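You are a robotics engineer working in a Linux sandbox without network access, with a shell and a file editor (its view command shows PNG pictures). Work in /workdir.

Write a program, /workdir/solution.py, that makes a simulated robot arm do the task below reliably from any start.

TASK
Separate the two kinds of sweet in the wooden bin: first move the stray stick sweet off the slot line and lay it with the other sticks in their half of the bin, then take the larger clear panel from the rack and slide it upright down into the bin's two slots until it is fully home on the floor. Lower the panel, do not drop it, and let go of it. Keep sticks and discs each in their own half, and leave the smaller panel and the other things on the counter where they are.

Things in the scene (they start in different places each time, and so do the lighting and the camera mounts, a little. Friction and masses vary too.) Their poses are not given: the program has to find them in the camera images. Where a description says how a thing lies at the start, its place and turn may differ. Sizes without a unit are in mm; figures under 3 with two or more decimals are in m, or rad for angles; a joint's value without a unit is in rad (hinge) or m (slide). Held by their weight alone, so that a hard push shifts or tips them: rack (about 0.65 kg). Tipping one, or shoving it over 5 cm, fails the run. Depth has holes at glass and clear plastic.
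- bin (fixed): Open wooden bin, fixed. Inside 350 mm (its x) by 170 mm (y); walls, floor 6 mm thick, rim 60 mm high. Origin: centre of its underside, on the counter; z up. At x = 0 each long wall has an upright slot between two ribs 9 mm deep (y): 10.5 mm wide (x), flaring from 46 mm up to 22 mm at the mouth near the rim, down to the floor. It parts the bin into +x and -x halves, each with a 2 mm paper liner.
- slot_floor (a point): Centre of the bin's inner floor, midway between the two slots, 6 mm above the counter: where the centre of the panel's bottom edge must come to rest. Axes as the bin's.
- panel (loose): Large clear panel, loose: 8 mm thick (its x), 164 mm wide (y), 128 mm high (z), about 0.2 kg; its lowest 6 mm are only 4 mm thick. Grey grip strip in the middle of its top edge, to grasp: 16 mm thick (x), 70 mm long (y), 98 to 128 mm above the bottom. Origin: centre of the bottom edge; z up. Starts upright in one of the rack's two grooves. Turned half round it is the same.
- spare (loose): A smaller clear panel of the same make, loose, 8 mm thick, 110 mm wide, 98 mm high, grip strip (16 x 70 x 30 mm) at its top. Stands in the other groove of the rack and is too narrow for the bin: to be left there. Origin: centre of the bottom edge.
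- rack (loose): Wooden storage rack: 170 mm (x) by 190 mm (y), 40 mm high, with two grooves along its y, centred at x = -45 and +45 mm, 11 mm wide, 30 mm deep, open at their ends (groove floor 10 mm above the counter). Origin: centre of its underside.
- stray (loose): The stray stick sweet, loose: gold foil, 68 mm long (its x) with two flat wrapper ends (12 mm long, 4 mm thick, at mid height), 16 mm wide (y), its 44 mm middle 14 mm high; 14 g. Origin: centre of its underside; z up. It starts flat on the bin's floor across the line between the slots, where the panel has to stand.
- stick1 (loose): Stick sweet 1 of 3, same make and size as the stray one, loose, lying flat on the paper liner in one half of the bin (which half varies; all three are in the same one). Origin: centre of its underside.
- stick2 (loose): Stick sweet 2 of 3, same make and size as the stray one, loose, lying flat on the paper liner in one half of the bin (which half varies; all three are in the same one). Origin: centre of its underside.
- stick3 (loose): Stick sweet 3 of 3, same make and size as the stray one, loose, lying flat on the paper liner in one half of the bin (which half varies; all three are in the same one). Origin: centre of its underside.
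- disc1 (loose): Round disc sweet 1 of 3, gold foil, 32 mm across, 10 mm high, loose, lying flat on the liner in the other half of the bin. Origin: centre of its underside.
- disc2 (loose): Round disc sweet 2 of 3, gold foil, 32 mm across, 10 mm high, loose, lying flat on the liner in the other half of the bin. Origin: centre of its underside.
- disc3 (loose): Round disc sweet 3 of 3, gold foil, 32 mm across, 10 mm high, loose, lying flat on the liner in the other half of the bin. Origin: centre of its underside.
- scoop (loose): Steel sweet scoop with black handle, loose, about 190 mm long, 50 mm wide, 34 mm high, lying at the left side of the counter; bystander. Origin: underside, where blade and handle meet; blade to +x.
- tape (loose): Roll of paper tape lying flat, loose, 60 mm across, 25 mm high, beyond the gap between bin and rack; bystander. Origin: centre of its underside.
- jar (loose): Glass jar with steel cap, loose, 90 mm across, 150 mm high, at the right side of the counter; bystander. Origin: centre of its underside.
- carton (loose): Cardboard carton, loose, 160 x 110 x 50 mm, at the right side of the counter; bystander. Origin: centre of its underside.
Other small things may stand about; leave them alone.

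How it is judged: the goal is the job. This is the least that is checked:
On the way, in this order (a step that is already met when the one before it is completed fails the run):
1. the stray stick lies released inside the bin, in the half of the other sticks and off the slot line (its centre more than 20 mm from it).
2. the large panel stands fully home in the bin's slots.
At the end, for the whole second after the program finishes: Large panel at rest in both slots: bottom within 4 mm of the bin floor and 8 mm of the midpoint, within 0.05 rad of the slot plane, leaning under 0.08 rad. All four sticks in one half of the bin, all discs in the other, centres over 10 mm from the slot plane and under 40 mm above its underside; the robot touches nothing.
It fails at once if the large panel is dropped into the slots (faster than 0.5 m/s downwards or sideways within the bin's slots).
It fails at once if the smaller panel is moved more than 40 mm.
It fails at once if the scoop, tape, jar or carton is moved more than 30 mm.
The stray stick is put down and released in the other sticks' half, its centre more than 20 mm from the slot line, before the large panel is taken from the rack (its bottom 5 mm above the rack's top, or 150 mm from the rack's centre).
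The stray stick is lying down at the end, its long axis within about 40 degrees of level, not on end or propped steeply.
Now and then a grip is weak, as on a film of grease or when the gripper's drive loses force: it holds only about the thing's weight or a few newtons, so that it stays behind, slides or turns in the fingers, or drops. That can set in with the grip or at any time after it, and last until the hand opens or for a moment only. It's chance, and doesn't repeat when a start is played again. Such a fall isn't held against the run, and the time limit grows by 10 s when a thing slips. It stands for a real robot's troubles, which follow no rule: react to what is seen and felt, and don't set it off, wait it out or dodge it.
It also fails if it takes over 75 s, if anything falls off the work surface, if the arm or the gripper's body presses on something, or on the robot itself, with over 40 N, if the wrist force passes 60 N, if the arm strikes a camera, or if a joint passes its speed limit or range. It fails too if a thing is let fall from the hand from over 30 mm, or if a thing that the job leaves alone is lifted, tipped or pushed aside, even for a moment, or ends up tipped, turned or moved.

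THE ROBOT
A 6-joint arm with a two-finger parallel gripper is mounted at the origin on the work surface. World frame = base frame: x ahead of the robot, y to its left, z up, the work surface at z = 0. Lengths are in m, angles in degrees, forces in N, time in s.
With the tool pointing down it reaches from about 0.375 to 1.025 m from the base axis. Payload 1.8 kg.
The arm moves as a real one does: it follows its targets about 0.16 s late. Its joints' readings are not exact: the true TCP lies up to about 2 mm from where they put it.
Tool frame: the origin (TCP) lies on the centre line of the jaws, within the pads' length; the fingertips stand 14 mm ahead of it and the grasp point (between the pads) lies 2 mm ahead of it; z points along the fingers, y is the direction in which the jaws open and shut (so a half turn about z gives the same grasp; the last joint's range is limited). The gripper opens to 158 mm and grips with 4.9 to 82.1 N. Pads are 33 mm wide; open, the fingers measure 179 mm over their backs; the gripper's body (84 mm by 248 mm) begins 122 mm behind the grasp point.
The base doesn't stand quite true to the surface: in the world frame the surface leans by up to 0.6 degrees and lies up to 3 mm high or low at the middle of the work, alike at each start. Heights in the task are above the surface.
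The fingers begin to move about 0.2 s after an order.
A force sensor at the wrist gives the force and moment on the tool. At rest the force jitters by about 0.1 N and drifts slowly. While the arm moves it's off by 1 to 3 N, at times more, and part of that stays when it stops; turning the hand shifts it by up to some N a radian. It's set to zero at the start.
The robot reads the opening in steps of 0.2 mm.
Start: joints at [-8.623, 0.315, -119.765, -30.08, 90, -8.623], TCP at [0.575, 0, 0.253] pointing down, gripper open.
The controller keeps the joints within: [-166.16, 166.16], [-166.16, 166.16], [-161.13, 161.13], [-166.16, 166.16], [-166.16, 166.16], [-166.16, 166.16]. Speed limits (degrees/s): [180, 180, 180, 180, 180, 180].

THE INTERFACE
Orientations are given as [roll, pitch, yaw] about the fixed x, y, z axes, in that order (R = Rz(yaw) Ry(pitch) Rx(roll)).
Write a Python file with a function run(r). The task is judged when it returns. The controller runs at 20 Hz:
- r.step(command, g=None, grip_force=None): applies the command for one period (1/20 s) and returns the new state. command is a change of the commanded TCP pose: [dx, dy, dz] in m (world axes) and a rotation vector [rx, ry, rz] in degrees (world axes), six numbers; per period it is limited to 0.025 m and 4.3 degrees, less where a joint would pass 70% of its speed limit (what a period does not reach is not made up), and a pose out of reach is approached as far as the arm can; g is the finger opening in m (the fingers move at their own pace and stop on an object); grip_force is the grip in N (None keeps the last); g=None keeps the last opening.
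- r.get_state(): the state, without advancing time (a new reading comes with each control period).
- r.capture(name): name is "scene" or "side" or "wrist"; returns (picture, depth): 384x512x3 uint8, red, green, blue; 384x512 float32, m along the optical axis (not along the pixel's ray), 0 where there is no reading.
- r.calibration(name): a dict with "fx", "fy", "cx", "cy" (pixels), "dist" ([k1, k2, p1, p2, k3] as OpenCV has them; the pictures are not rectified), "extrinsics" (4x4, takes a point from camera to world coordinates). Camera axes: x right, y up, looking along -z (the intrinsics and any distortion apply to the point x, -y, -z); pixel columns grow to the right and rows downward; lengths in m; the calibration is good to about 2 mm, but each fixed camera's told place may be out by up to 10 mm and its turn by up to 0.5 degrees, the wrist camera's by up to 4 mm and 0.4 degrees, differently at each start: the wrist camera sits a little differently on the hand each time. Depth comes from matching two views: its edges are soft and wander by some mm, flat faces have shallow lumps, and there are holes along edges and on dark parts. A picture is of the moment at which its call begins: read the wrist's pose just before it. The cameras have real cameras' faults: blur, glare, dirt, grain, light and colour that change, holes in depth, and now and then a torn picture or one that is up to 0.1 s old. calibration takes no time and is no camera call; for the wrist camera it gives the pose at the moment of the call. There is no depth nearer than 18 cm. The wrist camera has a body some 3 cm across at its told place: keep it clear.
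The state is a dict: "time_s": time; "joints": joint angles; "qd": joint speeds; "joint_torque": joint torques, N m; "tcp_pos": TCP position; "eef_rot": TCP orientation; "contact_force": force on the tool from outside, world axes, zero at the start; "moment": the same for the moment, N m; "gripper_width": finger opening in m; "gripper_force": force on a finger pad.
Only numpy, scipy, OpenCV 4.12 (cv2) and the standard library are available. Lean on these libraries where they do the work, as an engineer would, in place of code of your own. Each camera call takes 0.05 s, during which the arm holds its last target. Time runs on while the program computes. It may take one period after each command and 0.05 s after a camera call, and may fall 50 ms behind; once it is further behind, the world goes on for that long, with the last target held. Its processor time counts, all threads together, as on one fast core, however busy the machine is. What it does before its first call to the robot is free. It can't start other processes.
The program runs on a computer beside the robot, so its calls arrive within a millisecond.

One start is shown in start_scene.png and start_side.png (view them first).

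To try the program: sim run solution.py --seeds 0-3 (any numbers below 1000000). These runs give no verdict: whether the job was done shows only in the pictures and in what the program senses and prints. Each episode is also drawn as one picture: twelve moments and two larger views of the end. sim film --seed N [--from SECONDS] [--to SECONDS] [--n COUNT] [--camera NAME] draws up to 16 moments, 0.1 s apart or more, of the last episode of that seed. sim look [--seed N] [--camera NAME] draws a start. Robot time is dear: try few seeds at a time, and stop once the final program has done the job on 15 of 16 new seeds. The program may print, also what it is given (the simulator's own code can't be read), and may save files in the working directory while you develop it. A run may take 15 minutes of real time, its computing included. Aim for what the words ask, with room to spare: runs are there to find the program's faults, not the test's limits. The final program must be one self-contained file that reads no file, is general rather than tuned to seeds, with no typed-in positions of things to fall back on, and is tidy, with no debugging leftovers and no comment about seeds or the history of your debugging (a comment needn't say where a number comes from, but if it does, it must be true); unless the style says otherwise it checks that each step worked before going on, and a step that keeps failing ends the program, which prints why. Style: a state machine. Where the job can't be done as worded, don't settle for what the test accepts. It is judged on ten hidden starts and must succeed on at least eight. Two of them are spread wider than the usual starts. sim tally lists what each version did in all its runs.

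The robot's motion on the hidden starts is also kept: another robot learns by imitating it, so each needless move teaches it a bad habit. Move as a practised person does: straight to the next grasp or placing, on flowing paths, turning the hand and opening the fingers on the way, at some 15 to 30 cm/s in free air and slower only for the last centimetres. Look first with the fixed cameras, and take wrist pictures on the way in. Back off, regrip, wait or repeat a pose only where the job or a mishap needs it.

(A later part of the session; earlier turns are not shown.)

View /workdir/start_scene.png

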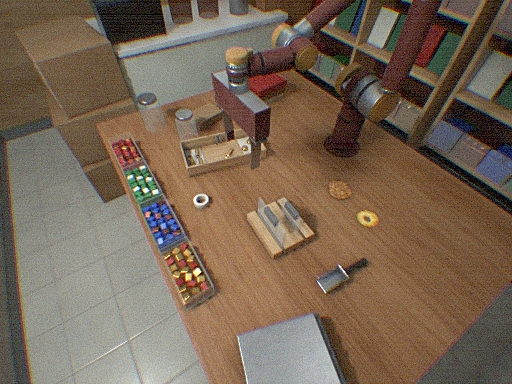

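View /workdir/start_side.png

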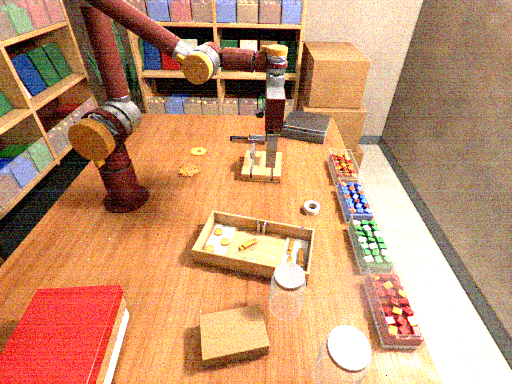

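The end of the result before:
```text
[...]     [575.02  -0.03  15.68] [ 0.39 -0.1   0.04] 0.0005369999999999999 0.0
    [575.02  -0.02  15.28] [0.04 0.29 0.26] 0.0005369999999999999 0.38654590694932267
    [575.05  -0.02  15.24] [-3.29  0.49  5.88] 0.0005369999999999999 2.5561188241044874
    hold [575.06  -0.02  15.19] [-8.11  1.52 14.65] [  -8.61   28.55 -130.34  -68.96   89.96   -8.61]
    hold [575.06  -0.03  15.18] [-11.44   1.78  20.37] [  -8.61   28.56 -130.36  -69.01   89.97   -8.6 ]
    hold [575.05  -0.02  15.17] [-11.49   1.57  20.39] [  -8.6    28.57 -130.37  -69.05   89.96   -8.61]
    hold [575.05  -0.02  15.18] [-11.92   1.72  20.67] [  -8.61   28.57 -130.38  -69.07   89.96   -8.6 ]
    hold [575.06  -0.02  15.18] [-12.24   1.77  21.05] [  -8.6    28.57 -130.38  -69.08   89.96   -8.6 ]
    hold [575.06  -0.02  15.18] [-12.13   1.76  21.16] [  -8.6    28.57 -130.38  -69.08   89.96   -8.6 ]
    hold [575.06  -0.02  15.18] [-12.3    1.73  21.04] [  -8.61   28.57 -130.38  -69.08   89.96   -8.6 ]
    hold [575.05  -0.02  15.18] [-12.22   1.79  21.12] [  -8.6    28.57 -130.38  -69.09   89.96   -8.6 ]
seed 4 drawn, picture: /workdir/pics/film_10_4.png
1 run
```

```bash
cd /workdir; cat > solution.py <<'E'
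"""Lay the stray stick sweet with the other sticks, then slide the large panel into the bin's slots.

Everything is found in depth pictures: roughly with the fixed cameras, finely with the wrist
camera on the way in.  The job is a state machine (class Job).  Lengths are in m, angles in rad.
Places are given in the counter's frame (z = 0 on the counter); a flat pose is (x, y, yaw).
"""
import itertools

import cv2
import numpy as np
from scipy.spatial.transform import Rotation

cv2.setNumThreads(1)

# The robot
PERIOD = 0.05
START_TCP = np.array([0.575, 0.0, 0.253])   # the controller's first target, pointing down
SHOULDER_OFFSET = 0.086                     # sideways distance from the base axis to the arm's plane
LAST_JOINT_RANGE = np.radians(157)
TIP = 0.014                                 # fingertips ahead of the TCP
PAD_HALF_WIDTH = 0.0165
PAD_HEEL = -0.030                           # tool z at which the pads stand out from the fingers
FINGER = 0.0105                             # thickness
BODY_HALF = np.array([0.042, 0.124])
BODY_START = 0.120                          # behind the TCP

# The things
WALL = np.array([0.178, 0.088])             # centre lines of the bin's walls
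RIM, FLOOR = 0.060, 0.006
STICK_HALF = np.array([0.034, 0.008])
RACK_HALF = np.array([0.085, 0.095])
RACK_TOP, GROOVE_X, GROOVE_FLOOR = 0.040, 0.045, 0.010
PANEL_HEIGHT, PANEL_HALF_WIDTH = 0.128, 0.082
SPARE_TOP, SPARE_HALF_WIDTH = 0.108, 0.055
STRIP_LENGTH, GRIP_WIDTH = 0.070, 0.016     # stick and grip strip are equally thick

# The way of working
SPEED, ACCELERATION = 0.30, 1.1             # peaks in free air
TURN_SPEED, LAST_JOINT_SPEED = np.radians(80), np.radians(110)
CREEP = 0.010                               # speed at which things are touched
WIDE, STICK_OPEN, STICK_RELEASE, PANEL_LOOK, PANEL_OPEN = 0.158, 0.032, 0.024, 0.090, 0.040
STICK_FORCE, PANEL_FORCE = 15.0, 30.0
STICK_GRASP_Z = FLOOR + 0.003 + TIP
STICK_LIFT = 0.022
PANEL_HANG = 0.104                          # from the TCP down to the held panel's bottom edge
STICK_LOOK_Z, PANEL_LOOK_Z = 0.19, 0.215
TRIES = 4


class Failure(Exception):
    """The job cannot go on."""


# ---------------------------------------------------------------- geometry

def turn(yaw):
    c, s = np.cos(yaw), np.sin(yaw)
    return np.array([[c, -s], [s, c]])


def into(pose, points):
    """Points (2-D or 3-D) expressed in the frame of a flat pose."""
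    out = np.array(points, float)
    out[..., :2] = (out[..., :2] - pose[:2]) @ turn(pose[2])
    return out


def compose(pose, local):
    """A flat pose given in the frame of `pose`, expressed in the counter's frame."""
    return np.r_[pose[:2] + turn(pose[2]) @ local[:2], pose[2] + local[2]]


def box(points, half_x, half_y, z_low=-np.inf, z_high=np.inf):
    x, y, z = points.T
    return (abs(x) < half_x) & (abs(y) < half_y) & (z > z_low) & (z < z_high)


def nearest_yaw(axis, yaw):
    """The direction along `axis` that is nearest to `yaw`."""
    return axis + np.pi * np.round((yaw - axis) / np.pi)


def base_angle(xy):
    return np.arctan2(xy[1], xy[0]) - np.arcsin(SHOULDER_OFFSET / np.hypot(xy[0], xy[1]))


def choose_yaw(yaw, poses):
    """Hand yaw for the first of a row of grasps: least turning in all, within the last joint's range."""
    options = [[a for a in p[2] + np.pi * np.arange(-3, 4) if abs(base_angle(p) - a) < LAST_JOINT_RANGE]
               for p in poses]
    return min(itertools.product(*options), key=lambda row: abs(np.diff((yaw, *row))).sum())[0]


def hand_rotation(yaw, tilt):
    return Rotation.from_euler("xz", [np.pi + tilt, yaw])


# ---------------------------------------------------------------- seeing

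def counter_plane(points):
    """Robust fit of z = a x + b y + c to the counter."""
    p = points[box(points - [0.55, 0, 0], 0.4, 0.6, -0.04, 0.04)]
    if len(p) < 200:
        return None
    design = np.c_[p[:, :2], np.ones(len(p))]
    plane = np.array([0, 0, np.median(p[:, 2])])
    for tolerance in (0.012, 0.008, 0.005, 0.003):
        near = abs(design @ plane - p[:, 2]) < tolerance
        plane = np.linalg.lstsq(design[near], p[near, 2], rcond=None)[0]
    return plane


def wrist_camera_error(tool_points, width):
    """By how much the wrist camera sees the open fingers off their true place, in tool axes."""
    p = tool_points[box(tool_points, 0.03, width / 2 + 0.016, -0.06, 0.02)]
    faces = [p[box(p, 0.008, np.inf, -0.024, 0.002) & (p[:, 1] * side > 0), 1] for side in (-1, 1)]
    if min(map(len, faces)) < 30:
        return None
    dy = (np.median(faces[0]) + np.median(faces[1])) / 2
    out = abs(p[:, 1] - dy) - width / 2
    front = p[(out > 0.004) & (out < 0.009) & (abs(p[:, 2] + 0.02) < 0.015), 0]
    if len(front) < 15:
        return None
    dx = np.median(front) - PAD_HALF_WIDTH
    inner = (abs(p[:, 0] - dx) < 0.011) & (out < 0.004)
    out, z = out[inner], p[inner, 2]
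    recessed = out > np.median(out[z > -0.022]) + 0.001
    shifts = np.arange(-0.007, 0.007, 0.0002)
    misfit = (recessed != (z < PAD_HEEL + shifts[:, None])).sum(axis=1)
    return np.array([dx, dy, shifts[misfit == misfit.min()].mean()])


class View:
    """One depth picture as points: in tool axes, and in the counter's frame with true heights."""

    def __init__(self, points, eye, tool_points, bin_pose):
        self.eye, self.tool_points = eye, tool_points
        sample = points[::9]
        if bin_pose is not None:
            sample = sample[~box(into(bin_pose, sample), *(WALL + 0.02))]
        plane = counter_plane(sample)
        self.points = points[:0] if plane is None else points - np.outer(
            points[:, :2] @ plane[:2] + plane[2], [0, 0, 1])


class Cameras:
    def __init__(self, robot):
        self.robot = robot
        self.rays = {}
        self.wrist_error = np.zeros(3)
        self.origin, self.axes = np.zeros(3), np.eye(3)     # the counter's frame in the world

    def shoot(self, name):
        """World points of one depth picture, the camera's place, and the robot's state."""
        state, cal = self.robot.get_state(), self.robot.calibration(name)
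        depth = self.robot.capture(name)[1]
        if name not in self.rays:
            matrix = np.array([[cal["fx"], 0, cal["cx"]], [0, cal["fy"], cal["cy"]], [0, 0, 1]])
            pixels = np.indices(depth.shape, np.float32)[::-1].reshape(2, -1).T
            flat = cv2.undistortPoints(pixels[:, None].copy(), matrix, np.array(cal["dist"]))[:, 0]
            self.rays[name] = np.c_[flat[:, 0], -flat[:, 1], -np.ones(len(flat))]
        pose = np.array(cal["extrinsics"])
        eye = pose[:3, 3]
        if name == "wrist":
            eye = eye - self.tool_axes(state) @ self.wrist_error
        depth = depth.ravel()
        seen = np.flatnonzero((depth > 0) & (depth < 1.8))
        return (self.rays[name][seen] * depth[seen, None]) @ pose[:3, :3].T + eye, eye, state

    @staticmethod
    def tool_axes(state):
        return Rotation.from_euler("xyz", state["eef_rot"], degrees=True).as_matrix()

    def to_view(self, shot, bin_pose=None):
        points, eye, state = shot
        near = points[points[:, 2] > state["tcp_pos"][2] - 0.04]
        return View((points - self.origin) @ self.axes, (eye - self.origin) @ self.axes,
                    (near - state["tcp_pos"]) @ self.tool_axes(state), bin_pose)

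    def view(self, name, bin_pose=None):
        return self.to_view(self.shoot(name), bin_pose)

    def calibrate(self):
        """Correct the wrist camera by the fingers, set up the counter's frame, return all three views."""
        fixed = [self.shoot("scene"), self.shoot("side")]
        for _ in range(TRIES):
            points, eye, state = self.shoot("wrist")
            axes = self.tool_axes(state)
            error = wrist_camera_error((points - state["tcp_pos"]) @ axes, state["gripper_width"])
            if error is not None:
                self.wrist_error += error
                points, eye = points - axes @ error, eye - axes @ error
                break
        shots = fixed + [(points, eye, state)]
        planes = [counter_plane(shot[0][::9]) for shot in shots]
        if any(plane is None for plane in planes):
            raise Failure("the counter is not seen")
        slope = np.average(planes, axis=0, weights=[1, 1, 2])[:2]
        self.origin = np.array([0, 0, planes[2] @ [*eye[:2], 1] - slope @ eye[:2]])
        self.axes = Rotation.from_rotvec([slope[1], -slope[0], 0]).as_matrix()
        return [self.to_view(shot) for shot in shots]


class Grid:
    """A map seen from above, in which shapes are sought at all turns."""

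    def __init__(self, low, high, cell):
        self.low, self.cell = np.array(low), cell
        self.shape = tuple(np.round((np.array(high) - low) / cell).astype(int))
        self.xy = self.low + (np.moveaxis(np.indices(self.shape), 0, -1) + 0.5) * cell

    def count(self, points):
        index = np.floor((points[:, :2] - self.low) / self.cell).astype(int)
        index = index[((index >= 0) & (index < self.shape)).all(axis=1)]
        counts = np.bincount(np.ravel_multi_index(index.T, self.shape), minlength=np.prod(self.shape))
        return counts.reshape(self.shape).astype(np.float32)

    def layer(self, points, z_low, z_high):
        return np.minimum(self.count(points[(points[:, 2] > z_low) & (points[:, 2] < z_high)]), 1)

    def templates(self, shape, radius, step_degrees):
        """Kernels of shape(|x|, |y|), one for each layer, at every turn."""
        n = int(radius / self.cell)
        xy = np.moveaxis(np.indices((2 * n + 1, 2 * n + 1)) - n, 0, -1) * self.cell
        return [(yaw, np.float32(shape(*np.moveaxis(abs(xy @ turn(yaw)), -1, 0))))
                for yaw in np.radians(np.arange(-90, 90, step_degrees))]

    def match(self, layers, templates):
        """Best score and its yaw for every cell."""
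        scores = np.array([sum(cv2.filter2D(layer, -1, kernel, borderType=cv2.BORDER_CONSTANT)
                               for layer, kernel in zip(layers, kernels)) for _, kernels in templates])
        return scores.max(axis=0), np.array([yaw for yaw, _ in templates])[scores.argmax(axis=0)]

    def best(self, match, allowed=True):
        score, yaw = match
        index = np.unravel_index(np.where(allowed, score, -np.inf).argmax(), self.shape)
        return score[index], np.r_[self.xy[index], yaw[index]]


def mean_over(mask):
    return mask / mask.sum()


def bin_shape(x, y):
    d = np.maximum(x - WALL[0], y - WALL[1])
    return [mean_over(abs(d) < 0.008) - mean_over(d < -0.02) - 0.5 * mean_over((d > 0.02) & (d < 0.035))]


def rack_shape(x, y):
    d = np.maximum(x - RACK_HALF[0], y - RACK_HALF[1])
    strips = (abs(x - GROOVE_X) < 0.01) & (y < STRIP_LENGTH / 2)
    return [mean_over(d < 0) - mean_over((d > 0.01) & (d < 0.035)),
            mean_over(strips) - mean_over((x < 0.025) & (y < 0.06))]


def stick_shape(x, y):
    d = np.maximum(x - STICK_HALF[0], y - STICK_HALF[1])
    return [0.7 * mean_over(d < 0) - 0.3 * mean_over((d > 0.002) & (d < 0.007))]


COUNTER = Grid((0.15, -0.64), (1.03, 0.64), 0.008)
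BIN_FLOOR = Grid((-0.174, -0.084), (0.174, 0.084), 0.002)
BIN_TEMPLATES = COUNTER.templates(bin_shape, 0.22, 5)
RACK_TEMPLATES = COUNTER.templates(rack_shape, 0.17, 5)
STICK_TEMPLATES = BIN_FLOOR.templates(stick_shape, 0.042, 10)


def fit_bin(view, guess):
    """The bin's pose from its walls and rim, or None if they are not seen well enough."""
    pose = np.array(guess)
    points = view.points[(view.points[:, 2] > 0.028) & (view.points[:, 2] < RIM + 0.006)]
    points = points[box(into(pose, points), *(WALL + 0.035))]
    rows, on_rim = np.arange(len(points)), points[:, 2] > RIM - 0.004
    for tolerance in (0.025, 0.015, 0.008, 0.006, 0.005, 0.005):
        p, eye = into(pose, points), into(pose, view.eye)
        axis = (abs(p[:, :2]) - WALL).argmax(axis=1)
        across, along = p[rows, axis], p[rows, 1 - axis]
        wall = np.sign(across) * WALL[axis]
        miss = across - wall - np.where(on_rim, 0, 0.003 * np.sign(eye[axis] - wall))
        plain = ((axis == 0) | (abs(along) > 0.022)) & (abs(along) < WALL[1 - axis] - 0.008)
        used = plain & (abs(miss) < tolerance)
        if min((used & (axis == 0)).sum(), (used & (axis == 1)).sum()) < 40:
            return None
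        design = np.c_[axis == 0, axis == 1, np.where(axis == 0, -along, along)]
        pose = compose(pose, np.linalg.lstsq(design[used], miss[used], rcond=None)[0])
    return pose if miss[used].std() < 0.0028 else None


def floor_map(points):
    """From points in the bin's frame: +1 where a sweet lies, -1 on bare floor, 0 where nothing is seen."""
    ribs = (abs(points[:, 0]) < 0.022) & (abs(points[:, 1]) > 0.072)
    p = points[box(points, *(WALL - 0.007), 0, 0.04) & ~ribs]
    seen = BIN_FLOOR.count(p)
    return (2 * BIN_FLOOR.count(p[p[:, 2] > FLOOR + 0.0065]) - seen) / np.maximum(seen, 1)


def outline(xy):
    """Pose (yaw along the long side) and size of the rectangle that the points fill."""
    yaw = np.arctan2(*np.linalg.eigh(np.cov(xy.T))[1][::-1, 1])
    low, high = np.percentile(xy @ turn(yaw), [1, 99], axis=0)
    return np.r_[turn(yaw) @ (low + high) / 2, yaw], high - low


def refine_stick(floor, guess):
    xy = BIN_FLOOR.xy[floor > 0]
    xy = xy[(abs(into(guess, xy)) < STICK_HALF + 0.006).all(axis=1)]
    if len(xy) < 100:
        return guess
    pose, size = outline(xy)
    return pose if size[0] > 0.055 and size[1] < 0.022 else guess


def fit_strip(view, guess):
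    """Pose (yaw along it) and top height of the large panel's grip strip, or None."""
    p = view.points[(view.points[:, 2] > 0.122) & (view.points[:, 2] < 0.175)]
    p = p[box(into(guess, p), 0.075, 0.028)]
    if len(p) < 150:
        return None
    top = np.median(p[:, 2])
    p = p[abs(p[:, 2] - top) < 0.004]
    if len(p) < 150:
        return None
    pose, size = outline(p[:, :2])
    if abs(size[0] - STRIP_LENGTH + 0.001) > 0.004 or abs(size[1] - GRIP_WIDTH) > 0.004:
        return None
    return np.r_[pose[:2], nearest_yaw(pose[2], guess[2])], top


def groove_offset(view, strip):
    """How far the middle of the panel's groove lies to the side of the strip (0 if not seen)."""
    p = into(strip, view.points[abs(view.points[:, 2] - RACK_TOP) < 0.003])
    y = p[box(p, 0.07, 0.15), 1]
    if len(y) < 500:
        return 0.0
    low, high = np.percentile(y, [0.5, 99.5])
    if abs(high - low - 2 * RACK_HALF[0]) > 0.005:
        return 0.0
    middle = (low + high) / 2
    return middle - np.sign(middle) * GROOVE_X


def held_strip(view):
    """Tool z of the held strip's top, tool x of its front end and its slope, or None."""
    p = view.tool_points
    p = p[box(p - [0.034, 0, 0], 0.0145, 0.005, -0.04, 0.02)]
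    if len(p) < 60:
        return None
    p = p[abs(p[:, 2] - np.median(p[:, 2])) < 0.003]
    if len(p) < 60:
        return None
    return np.median(p[:, 2]), np.percentile(p[:, 0], 98), np.polyfit(p[:, 0], p[:, 2], 1)[0]


# ---------------------------------------------------------------- moving

class Arm:
    """Moves the hand by smooth strokes that add up, so that overlapping ones make one flowing path.

    A hand pose is (x, y, z, yaw, tilt about the tool's x axis) in the counter's frame.
    """

    def __init__(self, robot, origin, axes):
        self.robot, self.origin, self.axes = robot, origin, axes
        self.sent_pos, self.sent_rot = START_TCP.copy(), hand_rotation(0, 0)
        self.target = np.r_[(START_TCP - origin) @ axes, 0, 0]
        self.trim = np.zeros(3)
        self.strokes = []       # [change, periods done, periods in all]
        self.opening, self.grip = None, None
        self.watch = None       # called after every period
        self.state = robot.get_state()

    @staticmethod
    def share(done, total):
        t = np.clip(done / total, 0, 1)
        return t * t * (3 - 2 * t)

    @property
    def goal(self):
        return self.target + sum(change * (1 - self.share(done, n)) for change, done, n in self.strokes)

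    @property
    def pos(self):
        return (self.state["tcp_pos"] - self.origin) @ self.axes

    @property
    def yaw(self):
        turns = np.round((self.target[3] - np.radians(self.state["eef_rot"][2])) / (2 * np.pi))
        return np.radians(self.state["eef_rot"][2]) + 2 * np.pi * turns

    @property
    def force(self):
        return self.state["contact_force"] @ self.axes

    @property
    def width(self):
        return self.state["gripper_width"]

    def fingers(self, opening, grip=None):
        self.opening, self.grip = opening, grip

    def duration(self, start, goal, speed=SPEED):
        change = goal - start
        distance = np.linalg.norm(change[:3])
        last_joint = change[3] - base_angle(goal) + base_angle(start)
        return max(1.5 * distance / speed, np.sqrt(6 * distance / ACCELERATION),
                   1.5 * np.hypot(*change[3:]) / TURN_SPEED, 1.5 * abs(last_joint) / LAST_JOINT_SPEED, 0.2)

    def move(self, flat=None, z=None, tilt=None, speed=SPEED, delay=0.0, least=0.0):
        """Add a stroke from the present goal to a new one; returns the seconds until it ends."""
        start = self.goal
        goal = start.copy()
        if flat is not None:
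            goal[[0, 1, 3]] = flat
        if z is not None:
            goal[2] = z
        if tilt is not None:
            goal[4] = tilt
        periods = int(np.ceil(max(self.duration(start, goal, speed), least) / PERIOD))
        waits = int(round(max(delay, 0) / PERIOD))
        self.strokes.append([goal - start, -waits, periods])
        return (waits + periods) * PERIOD

    def halt(self):
        """Drop all strokes and hold the height that the hand has reached."""
        self.strokes = []
        self.target[2] = self.pos[2]

    def tick(self, nudge=(0, 0, 0)):
        for stroke in self.strokes:
            change, done, n = stroke
            self.target += change * (self.share(done + 1, n) - self.share(done, n))
            stroke[1] += 1
        self.strokes = [stroke for stroke in self.strokes if stroke[1] < stroke[2]]
        self.target[:3] += nudge
        shift = self.axes @ (self.target[:3] + self.trim) + self.origin - self.sent_pos
        wanted = Rotation.from_matrix(self.axes) * hand_rotation(*self.target[3:])
        spin = (wanted * self.sent_rot.inv()).as_rotvec(degrees=True)
        shift *= 0.024 / max(np.linalg.norm(shift), 0.024)
        spin *= 4.2 / max(np.linalg.norm(spin), 4.2)
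        self.sent_pos += shift
        self.sent_rot = Rotation.from_rotvec(spin, degrees=True) * self.sent_rot
        self.state = self.robot.step(np.r_[shift, spin], self.opening, self.grip)
        if self.watch:
            self.watch()

    def run(self, seconds):
        for _ in range(int(round(seconds / PERIOD))):
            self.tick()

    def until(self, condition, patience=0.6):
        """Go on until the condition holds; False if it still does not, a while after the last stroke."""
        while not condition():
            if not self.strokes:
                patience -= PERIOD
                if patience < 0:
                    return False
            self.tick()
        return True

    def above_goal(self, tolerance):
        goal = self.goal
        return (np.linalg.norm(self.pos[:2] - goal[:2]) < tolerance
                and abs(self.yaw - goal[3]) < 6 * tolerance)

    def line_up(self, tolerance):
        """Go on until the hand is straight above its goal, making up for any steady error."""
        for _ in range(TRIES):
            if self.until(lambda: self.above_goal(tolerance)):
                return
            self.trim[:2] += np.clip(self.goal[:2] - self.pos[:2], -0.02, 0.02)
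        raise Failure("the arm does not reach its goal")

    def descend(self, limit):
        """Finish the strokes and arrive; stop and return False if the hand is pushed up harder than `limit`."""
        rest = self.force[2]
        self.until(lambda: self.force[2] - rest > limit
                   or (not self.strokes and abs(self.pos[2] - self.target[2]) < 0.001))
        if self.force[2] - rest > limit:
            self.halt()
            return False
        return True

    def close(self, grip):
        """Close the fingers; True if they have stopped on something as thick as a stick or the strip."""
        self.fingers(0.0, grip)
        self.run(0.25)
        for _ in range(20):
            before = self.width
            self.tick()
            if abs(self.width - before) < 0.0003 and self.width < GRIP_WIDTH + 0.006:
                break
        return abs(self.width - GRIP_WIDTH) < 0.004

    def release(self, opening):
        self.watch = None
        self.fingers(opening)
        self.until(lambda: self.width > GRIP_WIDTH + 0.004, patience=1.0)


# ---------------------------------------------------------------- the job

class Slipped(Exception):
    """The held thing has left the fingers."""


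class Job:
    """The state machine: each state is a method that returns the next state, or None when all is done."""

    def __init__(self, robot):
        self.robot = robot
        self.cameras = Cameras(robot)
        self.arm = None
        self.bin = None             # pose of the bin
        self.floor = None           # floor map from the first pictures
        self.side = None            # sign of the bin's x in the sticks' half
        self.stray = None           # pose of the stray stick in the bin's frame
        self.others = None          # floor cells taken by the other sweets
        self.tall = None            # points of things that the gripper's body could strike
        self.strip = None           # pose of the large panel's grip strip, yaw along it
        self.spare = None           # the same for the small panel
        self.strip_top = GROOVE_FLOOR + PANEL_HEIGHT
        self.in_rack = True
        self.hang = PANEL_HANG      # from the TCP down to the held panel's bottom edge
        self.offset = 0.0           # tool x of the middle of that edge

    def run(self):
        state, visits, trouble = self.survey, {}, ""
        try:
            while state:
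                name = state.__name__
                visits[name] = visits.get(name, 0) + 1
                if visits[name] > TRIES:
                    raise Failure(f"{name} keeps failing ({self.trouble})")
                try:
                    state = state()
                except Slipped:
                    self.arm.watch = None
                    state = self.retry(f"lost the grip in {name}",
                                       self.lost_stray if "stray" in name else self.lost_panel)
            print("Done: the sweets are separated and the panel is home.")
        except Failure as why:
            print(f"Stopped: {why}.")

    def retry(self, trouble, state):
        self.trouble = trouble
        print(f"{self.robot.get_state()['time_s']:.1f} s: {trouble}")
        return state

    # ---- helpers

    def look(self):
        return self.cameras.view("wrist", self.bin)

    def check_grip(self):
        if self.arm.width < GRIP_WIDTH - 0.005:
            raise Slipped

    def slots(self, yaw):
        """The pose midway between the slots, yaw along the slot line and near the given one."""
        return np.r_[self.bin[:2], nearest_yaw(self.bin[2] + np.pi / 2, yaw)]

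    def find_stray(self, floor):
        """The stick in a floor map that is not one of the other sweets, or None."""
        match = BIN_FLOOR.match([np.where(self.others, np.minimum(floor, 0), floor)], STICK_TEMPLATES)
        score, guess = BIN_FLOOR.best(match, ~self.others)
        return refine_stick(np.where(self.others, 0, floor), guess) if score > 0.45 else None

    def sort_sweets(self, floor):
        """From a floor map of the untouched bin: the stray stick, the sticks' half, the other sweets."""
        x = BIN_FLOOR.xy[..., 0]
        match = BIN_FLOOR.match([floor], STICK_TEMPLATES)
        self.stray = refine_stick(floor, BIN_FLOOR.best(match, abs(x) < 0.04)[1])
        self.side = max((-1, 1), key=lambda side: BIN_FLOOR.best(match, side * x > 0.07)[0])
        solid = cv2.morphologyEx(np.uint8(cv2.blur(floor, (3, 3)) > 0.1), cv2.MORPH_OPEN, np.ones((3, 3)))
        own = (abs(into(self.stray, BIN_FLOOR.xy)) < STICK_HALF + 0.008).all(axis=-1)
        self.others = (solid > 0) & ~own

    def place_for_stray(self):
        """In the bin's frame: parallel to the other sticks and as close to them as the fingers allow."""
        reach = np.array([STICK_RELEASE / 2 + FINGER + 0.006, STICK_HALF[0] + 0.004])
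        y = np.clip(self.stray[1], -0.025, 0.025)
        taken = BIN_FLOOR.xy[self.others] * [self.side, 1]
        ahead = taken[(taken[:, 0] > 0) & (abs(taken[:, 1] - y) < reach[1]), 0]
        x = np.clip(ahead.min(initial=np.inf) - reach[0], 0.035, 0.085)
        return np.array([self.side * x, y, np.pi / 2])

    def tilt_for(self, grasp):
        """The least tilt with which the gripper's body clears tall things when the fingers are on the floor."""
        p = into(grasp, self.tall - [0, 0, STICK_GRASP_Z]) * [1, -1, -1]
        for tilt in np.radians([0, 6, -6, 10, -10, 14, -14, 18, -18]):
            q = Rotation.from_euler("x", -tilt).apply(p) if len(p) else p
            if box(q, *(BODY_HALF + 0.012), z_high=-BODY_START + 0.007).sum() < 5:
                return tilt
        raise Failure("no room for the gripper beside the stray stick")

    def stray_grasp(self, later):
        """Hand pose over the stray stick."""
        pose = compose(self.bin, self.stray)
        pose[2] = choose_yaw(self.arm.goal[3], [pose, *later])
        return pose

    def carry_height(self, start, end):
        """Height of the panel's bottom edge on its way: over the rim, and over the small panel if need be."""
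        along = np.linspace(-PANEL_HALF_WIDTH, PANEL_HALF_WIDTH, 12)
        swept = np.array([compose(pose, [x, 0, 0]) for pose in np.linspace(start, end, 40) for x in along])
        crosses = box(into(self.spare, swept), SPARE_HALF_WIDTH + 0.025, 0.035).any()
        return (SPARE_TOP if crosses else RIM) + 0.04

    # ---- states

    def survey(self):
        """Find the bin, the sweets and the two panels from the start pose."""
        views = self.cameras.calibrate()
        points = np.vstack([view.points for view in views])
        bin_score, guess = COUNTER.best(COUNTER.match([COUNTER.layer(points, 0.042, 0.07)], BIN_TEMPLATES))
        layers = [COUNTER.layer(points, 0.028, 0.052), COUNTER.layer(points, 0.085, 0.145)]
        rack_score, rack = COUNTER.best(COUNTER.match(layers, RACK_TEMPLATES))
        fits = [(view, pose) for view in views if (pose := fit_bin(view, guess)) is not None]
        if bin_score < 0.4 or rack_score < 0.8 or not fits:
            return self.retry("the bin or the rack is not seen", self.survey)

        self.bin = fits[-1][1]
        in_bin = np.vstack([into(pose, view.points[view.points[:, 2] < 0.2]) for view, pose in fits])
        self.floor = floor_map(in_bin)
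        self.sort_sweets(self.floor)
        self.tall = in_bin[box(in_bin, 0.35, 0.25, 0.12)]

        high = points[(points[:, 2] > SPARE_TOP + 0.012) & (points[:, 2] < self.strip_top + 0.007)]
        high = into(rack, high)
        high = high[box(high, 0.07, 0.07)]
        if len(high) < 8:
            return self.retry("the large panel is not seen", self.survey)
        groove = np.sign(np.median(high[:, 0])) * GROOVE_X
        self.strip = compose(rack, [groove, np.median(high[:, 1]), np.pi / 2])
        self.spare = compose(rack, [-groove, 0, np.pi / 2])
        self.arm = Arm(self.robot, self.cameras.origin, self.cameras.axes)
        return self.approach_stray

    def approach_stray(self):
        """Go above the stray stick, turning on the way, and look into the bin through the open fingers."""
        arm = self.arm
        grasp = self.stray_grasp([self.slots(0), self.strip, self.slots(0)])
        seconds = arm.move(grasp)
        arm.move(z=STICK_LOOK_Z - 0.03, least=seconds + 0.7)
        arm.line_up(0.004)
        for _ in range(TRIES):
            view = self.look()
            pose = fit_bin(view, self.bin)
            if pose is not None:
                floor = floor_map(into(pose, view.points))
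                if self.floor is not None:
                    self.sort_sweets(np.where(floor == 0, self.floor, floor))
                stray = self.find_stray(floor)
                if stray is not None:
                    self.bin, self.stray, self.floor = pose, stray, None
                    return self.grasp_stray
            arm.run(0.15)
        return self.retry("the stray stick is not seen", self.lost_stray)

    def grasp_stray(self):
        arm = self.arm
        grasp = compose(self.bin, self.stray)
        grasp[2] = nearest_yaw(grasp[2], arm.goal[3])
        if abs(base_angle(grasp) - grasp[2]) > LAST_JOINT_RANGE + 0.08:
            grasp[2] = choose_yaw(arm.goal[3], [grasp])
        tilt = self.tilt_for(np.r_[self.stray[:2], grasp[2] - self.bin[2]])
        lean = hand_rotation(grasp[2], tilt).apply([0, 0, 1])[:2]
        grasp[:2] -= lean * (STICK_GRASP_Z - FLOOR - 0.007)
        z = STICK_GRASP_Z + (STICK_OPEN / 2 + FINGER / 2) * abs(np.sin(tilt))
        arm.fingers(STICK_OPEN, STICK_FORCE)
        seconds = arm.move(grasp, tilt=tilt, least=0.5)
        arm.move(z=z, speed=0.22, delay=seconds - 0.55)
        arm.until(lambda: arm.pos[2] < z + 0.03)
        if not arm.descend(limit=6.0) and arm.pos[2] > z + 0.005:
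            return self.retry("the fingers met something above the stray stick", self.lost_stray)
        if not arm.close(STICK_FORCE):
            return self.retry("the stray stick is not between the fingers", self.lost_stray)
        return self.lay_stray

    def lay_stray(self):
        """Carry the stick in a low arc to its place beside the others and let go of it on the floor."""
        arm = self.arm
        arm.watch = self.check_grip
        place = compose(self.bin, self.place_for_stray())
        place[2] = choose_yaw(arm.goal[3], [place, self.strip, self.slots(0)])
        z = arm.pos[2] - (arm.goal[4] != 0) * (arm.pos[2] - STICK_GRASP_Z - 0.001)
        arm.move(z=STICK_GRASP_Z + STICK_LIFT)
        seconds = arm.move(place, tilt=0.0, delay=0.2)
        arm.move(z=z + 0.0005, delay=seconds - 0.25, least=0.6)
        arm.run(seconds)
        arm.descend(limit=5.0)
        arm.release(STICK_RELEASE)
        return self.check_stray

    def check_stray(self):
        """Rise, and see on the way up that the stick lies in its half."""
        arm = self.arm
        arm.move(z=PANEL_LOOK_Z + 0.02)
        arm.until(lambda: arm.pos[2] > 0.035)
        arm.fingers(PANEL_LOOK)
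        arm.until(lambda: arm.pos[2] > 0.09)
        for _ in range(TRIES):
            view = self.look()
            pose = fit_bin(view, self.bin)
            stray = None if pose is None else self.find_stray(floor_map(into(pose, view.points)))
            if stray is not None:
                self.stray = stray
                clear = self.side * stray[0] - STICK_HALF[0] * abs(np.cos(stray[2]))
                if self.side * stray[0] > 0.03 and clear > 0.015:
                    return self.approach_panel
                return self.retry("the stray stick is not in its half", self.lost_stray)
            arm.run(0.15)
        return self.retry("the stray stick is not seen in its half", self.lost_stray)

    def lost_stray(self):
        """Open the hand and rise, to look for the stick again."""
        arm = self.arm
        arm.strokes = []
        arm.fingers(STICK_OPEN)
        self.stray = np.r_[into(self.bin, arm.goal[:2]), arm.goal[3] - self.bin[2]]
        arm.move(z=STICK_LOOK_Z, tilt=0.0)
        arm.until(lambda: arm.pos[2] > RIM + TIP)
        arm.fingers(WIDE)
        arm.until(lambda: arm.width > WIDE - 0.02 and arm.pos[2] > STICK_LOOK_Z - 0.02)
        return self.approach_stray

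    def approach_panel(self):
        """Go above the grip strip and measure it on the way down."""
        arm = self.arm
        self.strip[2] = choose_yaw(arm.goal[3], [self.strip, self.slots(0)])
        arm.fingers(PANEL_LOOK)
        seconds = arm.move(self.strip)
        arm.move(z=PANEL_LOOK_Z - 0.03, delay=seconds - 0.4, least=1.0)
        arm.line_up(0.002)
        for _ in range(TRIES):
            view = self.look()
            found = fit_strip(view, self.strip)
            if found:
                self.strip, self.strip_top = found
                aside = groove_offset(view, self.strip) if self.in_rack else 0.0
                self.strip = compose(self.strip, [0, aside - np.clip(aside, -0.002, 0.002), 0])
                return self.grasp_panel
            arm.run(0.15)
        return self.retry("the grip strip is not seen", self.lost_panel)

    def grasp_panel(self):
        arm = self.arm
        bottom = self.strip_top - PANEL_HEIGHT
        arm.fingers(PANEL_OPEN, PANEL_FORCE)
        arm.move(self.strip, least=0.4)
        arm.move(z=bottom + PANEL_HANG, speed=0.15)
        arm.until(lambda: arm.pos[2] < self.strip_top + TIP + 0.01)
        if not arm.descend(limit=7.0):
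            return self.retry("the fingers met something above the grip strip", self.lost_panel)
        if not arm.close(PANEL_FORCE):
            return self.retry("the grip strip is not between the fingers", self.lost_panel)
        self.hang = arm.pos[2] - bottom
        self.offset = into(np.r_[arm.pos[:2], arm.yaw], self.strip[:2])[0]
        return self.carry_panel if self.in_rack else self.insert_panel

    def carry_panel(self):
        """Lift the panel out of its groove, bring it above the slots and measure them from there."""
        arm = self.arm
        arm.watch = self.check_grip
        start = arm.goal[[0, 1, 3]]
        end = self.slots(choose_yaw(start[2], [self.slots(0)]))
        height = self.carry_height(start, end)
        arm.move(z=height + self.hang, speed=0.2)
        arm.until(lambda: arm.target[2] - self.hang > max(RACK_TOP + 0.025, height - 0.045))
        seconds = arm.move(end)
        arm.move(z=RIM + 0.02 + self.hang, delay=seconds - 0.3, least=0.9)
        arm.line_up(0.002)
        for _ in range(TRIES):
            view = self.look()
            pose, held = fit_bin(view, self.bin), held_strip(view)
            if pose is not None and held is not None:
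                self.bin = pose
                self.hang = held[0] + PANEL_HEIGHT
                return self.insert_panel
            arm.run(0.15)
        raise Failure("the slots or the held panel are not seen")

    def insert_panel(self):
        """Lower the panel: slowly past the rim and onto the floor, yielding sideways to the slots."""
        arm = self.arm
        arm.watch = self.check_grip
        if arm.pos[2] - self.hang > RIM:
            arm.move(compose(self.slots(arm.goal[3]), [-self.offset, 0, 0]), least=0.3)
            arm.move(z=RIM + 0.008 + self.hang, speed=0.1)
            arm.line_up(0.001)
            arm.until(lambda: not arm.strokes)
        rest, speed = arm.force, 0.015
        while True:
            bottom, push = arm.target[2] - self.hang, arm.force - rest
            if push[2] > 5.0 or bottom < FLOOR - 0.005:
                break
            wanted = 0.015 if bottom > RIM - 0.004 else np.clip(4 * (bottom - FLOOR - 0.002), CREEP, 0.06)
            speed = min(wanted, speed + 0.015)
            give = 2e-5 * (push[:2] - np.clip(push[:2], -2.0, 2.0))
            arm.tick([*np.clip(give, -0.0004, 0.0004), -speed * PERIOD])
        arm.halt()
        if arm.pos[2] - self.hang > FLOOR + 0.002:
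            raise Failure("the panel is stuck")
        arm.release(PANEL_LOOK)
        return self.check_panel

    def check_panel(self):
        """Rise clear of the panel and see that it stands on the floor, midway between the slots."""
        arm = self.arm
        self.in_rack = False
        self.strip = self.slots(arm.goal[3])
        arm.move(z=PANEL_LOOK_Z - 0.02, speed=0.2)
        arm.until(lambda: arm.pos[2] > PANEL_LOOK_Z - 0.025)
        for _ in range(TRIES):
            found = fit_strip(self.look(), self.strip)
            if found:
                strip, top = found
                if top < FLOOR + PANEL_HEIGHT + 0.002 and np.linalg.norm(strip[:2] - self.bin[:2]) < 0.012:
                    return None
                self.strip, self.strip_top = strip, top
                return self.retry("the panel is not fully home", self.grasp_panel)
            arm.run(0.15)
        return self.retry("the panel is not seen in the slots", self.lost_panel)

    def lost_panel(self):
        raise Failure("the panel is lost")


def run(r):
    Job(r).run()
E
cat > dev_tail.py <<'E'

# ---- dev harness
import pickle as _p, os as _os, time as _t
np.set_printoptions(suppress=True,linewidth=200,precision=2)
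class _R:
    def __init__(s,r): s.r=r; s.log=[]; s.shots=[]; s.job=None
    def get_state(s): return s.r.get_state()
    def calibration(s,n): return s.r.calibration(n)
    def capture(s,n):
        st,c=s.r.get_state(),s.r.calibration(n); im,d=s.r.capture(n); s.shots.append((n,im,d,c,st)); return im,d
    def step(s,c,g=None,f=None):
        st=s.r.step(c,g,f); a=s.job.arm; s.log.append((s.name,st,a.target.copy(),(st['tcp_pos']-a.origin)@a.axes,np.array(c))); return st
def _show(v):
    if isinstance(v,np.ndarray) and v.shape==(3,): return '(%.1f %.1f %.1fd)'%(v[0]*1e3,v[1]*1e3,np.degrees(v[2]))
    if isinstance(v,tuple): return ' '.join(_show(x) for x in v)
    if isinstance(v,(float,np.floating)): return '%.1f'%(v*1e3)
    return str(v)
def _trace(n):
    f=globals()[n]
    def g(*a,**k):
        o=f(*a,**k); _out.append('%s=%s'%(n,_show(o) if n!='wrist_camera_error' or o is None else o*1e3)); return o
    globals()[n]=g
_out=[]
for _n in('fit_bin','fit_strip','groove_offset','held_strip','wrist_camera_error'): _trace(_n)
def run(r):
    R=_R(r); j=R.job=Job(R)
    import inspect,functools
    src=[n for n in vars(Job)]; states=src[src.index('survey'):]
    def wrap(n):
        f=getattr(j,n)
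        if not callable(f): return
        @functools.wraps(f)
        def g(*a,**k):
            R.name=n; t=r.get_state()['time_s']; k0=len(R.log)
            try: return f(*a,**k)
            finally:
                F=np.array([l[1]['contact_force'] for l in R.log[k0:]]+[r.get_state()['contact_force']])
                if n in('survey','approach_stray','check_stray'): _out.append('stray=%s side %s'%(_show(j.stray),j.side))
                if n=='survey': _out.append('strip=%s'%_show(j.strip))
                if n=='grasp_stray': _out.append('tilt %.0f w %.1f place %s'%(np.degrees(j.arm.goal[4]),j.arm.width*1e3,_show(j.place_for_stray())))
                if n=='grasp_panel': _out.append('hang %s off %s w %.1f'%(_show(j.hang),_show(j.offset),j.arm.width*1e3))
                if n=='insert_panel': _out.append('bottom %s'%_show(j.arm.pos[2]-j.hang))
                print('%5.2f %s F%s %s'%(t,n,abs(F).max(0).round(0),' '.join(_out))); _out.clear()
        setattr(j,n,g)
    for n in states:
        if not n.startswith('__'): wrap(n)
    try: j.run()
    finally:
        fin=[(n,)+r.capture(n) for n in('side',)]
        tag='%d'%(int(abs(R.shots[0][3]['extrinsics'][:3,3]).sum()*1e7)%100000); print('log',tag)
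        _p.dump((R.log,R.shots),open('data/r%s.pkl'%tag,'wb'))
E
cat > go.sh <<'E'
cat solution.py ${2:-/dev/null} dev_tail.py > dev.py; sim run dev.py --seeds $1
E
sh go.sh 0-3
```

```text
seed 0: ran (16.82 s, 0.22 s of it while the program computed)
  peaks (forces smoothed over 0.04 s; joint_speed as a share of its limit): {'wrist_N': 15.42, 'joint_speed': 0.53}
  printed:
     0.00 survey F[0. 0. 0.] wrist_camera_error=[-1.16  0.9  -2.2 ] fit_bin=(542.3 174.6 -16.9d) fit_bin=(547.1 170.8 -16.5d) fit_bin=(552.2 174.2 -16.5d) stray=(-1.9 12.5 118.6d) side 1 strip=(643.9 -162.5 105.0d)
     0.37 approach_stray F[2. 2. 2.] fit_bin=(553.4 174.1 -16.5d) stray=(1.5 8.5 119.8d) side 1
     2.07 grasp_stray F[2. 3. 3.] tilt 0 w 15.9 place (76.5 8.5 90.0d)
     3.52 lay_stray F[2. 3. 2.] 
     5.07 check_stray F[2. 4. 4.] fit_bin=(553.1 173.8 -16.5d) stray=(77.0 13.0 -90.0d) side 1
     5.72 approach_panel F[3. 3. 3.] fit_strip=(652.2 -164.0 -78.7d) 138.0 groove_offset=0.8
     7.57 grasp_panel F[1. 2. 2.] hang 104.2 off -1.0 w 15.9
     8.82 carry_panel F[2. 3. 5.] fit_bin=(553.8 173.6 -16.4d) held_strip=-24.3 32.7 19.4
    11.32 insert_panel F[ 8.  3. 13.] bottom 4.2
    14.57 check_panel F[1. 3. 4.] fit_strip=(548.3 175.6 -106.6d) 133.8
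    Done: the sweets are separated and the panel is home.
    log 57431
seed 1: ran (17.38 s, 0.23 s of it while the program computed)
  peaks (forces smoothed over 0.04 s; joint_speed as a share of its limit): {'wrist_N': 11.21, 'joint_speed': 0.47}
  printed:
     0.00 survey F[0. 0. 0.] wrist_camera_error=[-1.09 -2.83 -2.8 ] fit_bin=(494.5 -246.5 15.5d) fit_bin=(493.4 -249.4 15.4d) fit_bin=(494.8 -246.4 15.4d) stray=(14.0 -11.5 -177.1d) side 1 strip=(503.0 178.7 90.0d)
     0.38 approach_stray F[4. 2. 2.] fit_bin=(493.4 -247.8 15.6d) stray=(12.6 -10.4 -177.2d) side -1
     1.88 grasp_stray F[2. 2. 2.] tilt 0 w 15.9 place (-70.5 -10.4 90.0d)
     3.33 lay_stray F[3. 2. 3.] 
     5.88 check_stray F[1. 2. 3.] fit_bin=(492.9 -247.8 15.5d) stray=(-69.0 -11.0 -90.0d) side -1
     6.53 approach_panel F[3. 3. 3.] fit_strip=(497.9 181.9 87.2d) 137.9 groove_offset=-1.0
     9.28 grasp_panel F[1. 2. 2.] hang 104.1 off -0.2 w 15.9
    10.58 carry_panel F[2. 4. 5.] fit_bin=(493.1 -247.5 15.6d) held_strip=-23.3 34.4 42.9
    13.48 insert_panel F[1. 1. 4.] bottom 8.4
    Stopped: the panel is stuck.
    log 73430
seed 2: ran (2.87 s, 0.22 s of it while the program computed)
  peaks (forces smoothed over 0.04 s; joint_speed as a share of its limit): {'wrist_N': 1.78, 'joint_speed': 0.31}
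  printed:
     0.00 survey F[0. 0. 0.] wrist_camera_error=[-2.16  0.7  -1.  ] fit_bin=(541.4 187.9 -13.9d) fit_bin=(550.5 183.6 -14.2d) fit_bin=(547.3 177.5 -14.2d) stray=(27.8 -13.5 173.6d) side -1 strip=(396.3 -243.5 55.0d)
     0.37 approach_stray F[2. 3. 3.] fit_bin=(546.8 178.1 -14.2d) stray=(26.6 -14.3 172.9d) side -1
     1.52 grasp_stray F[1. 0. 1.] tilt 0 w 157.9 place (-70.5 -14.3 90.0d)
    Stopped: no room for the gripper beside the stray stick.
    log 45400
seed 3: ran (20.37 s, 0.22 s of it while the program computed)
  peaks (forces smoothed over 0.04 s; joint_speed as a share of its limit): {'wrist_N': 8.34, 'joint_speed': 0.37}
  printed:
     0.00 survey F[0. 0. 0.] wrist_camera_error=[ 1.07 -0.09 -3.6 ] fit_bin=(449.0 -302.6 3.8d) fit_bin=(450.4 -300.6 2.5d) fit_bin=(448.0 -301.6 2.8d) stray=(-39.0 -25.0 40.0d) side 1 strip=(533.4 306.0 85.0d)
     0.37 approach_stray F[2. 2. 3.] fit_bin=(446.5 -303.7 2.8d) stray=(-48.8 -33.8 -146.7d) side 1
     2.37 grasp_stray F[3. 2. 2.] tilt 0 w 15.9 place (76.5 -25.0 90.0d)
     3.82 lay_stray F[2. 2. 2.] 
     5.77 check_stray F[2. 2. 3.] fit_bin=(447.3 -303.8 2.8d) stray=(75.0 -23.0 -90.0d) side 1
     6.42 approach_panel F[2. 3. 2.] fit_strip=(534.2 310.5 85.9d) 137.8 groove_offset=0.4
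     9.77 grasp_panel F[2. 2. 2.] hang 104.2 off -0.0 w 15.9
    11.07 carry_panel F[4. 3. 5.] fit_bin=(446.7 -304.2 3.0d) held_strip=-24.0 34.2 38.0
    14.82 insert_panel F[2. 2. 8.] bottom 4.3
    18.12 check_panel F[2. 1. 2.] fit_strip=(447.4 -305.3 92.6d) 133.9
    Done: the sweets are separated and the panel is home.
    log 21685
seed 0 drawn, picture: /workdir/pics/film_14_0.png
seed 1 drawn, picture: /workdir/pics/film_14_1.png
seed 2 drawn, picture: /workdir/pics/film_14_2.png
seed 3 drawn, picture: /workdir/pics/film_14_3.png
4 run
```

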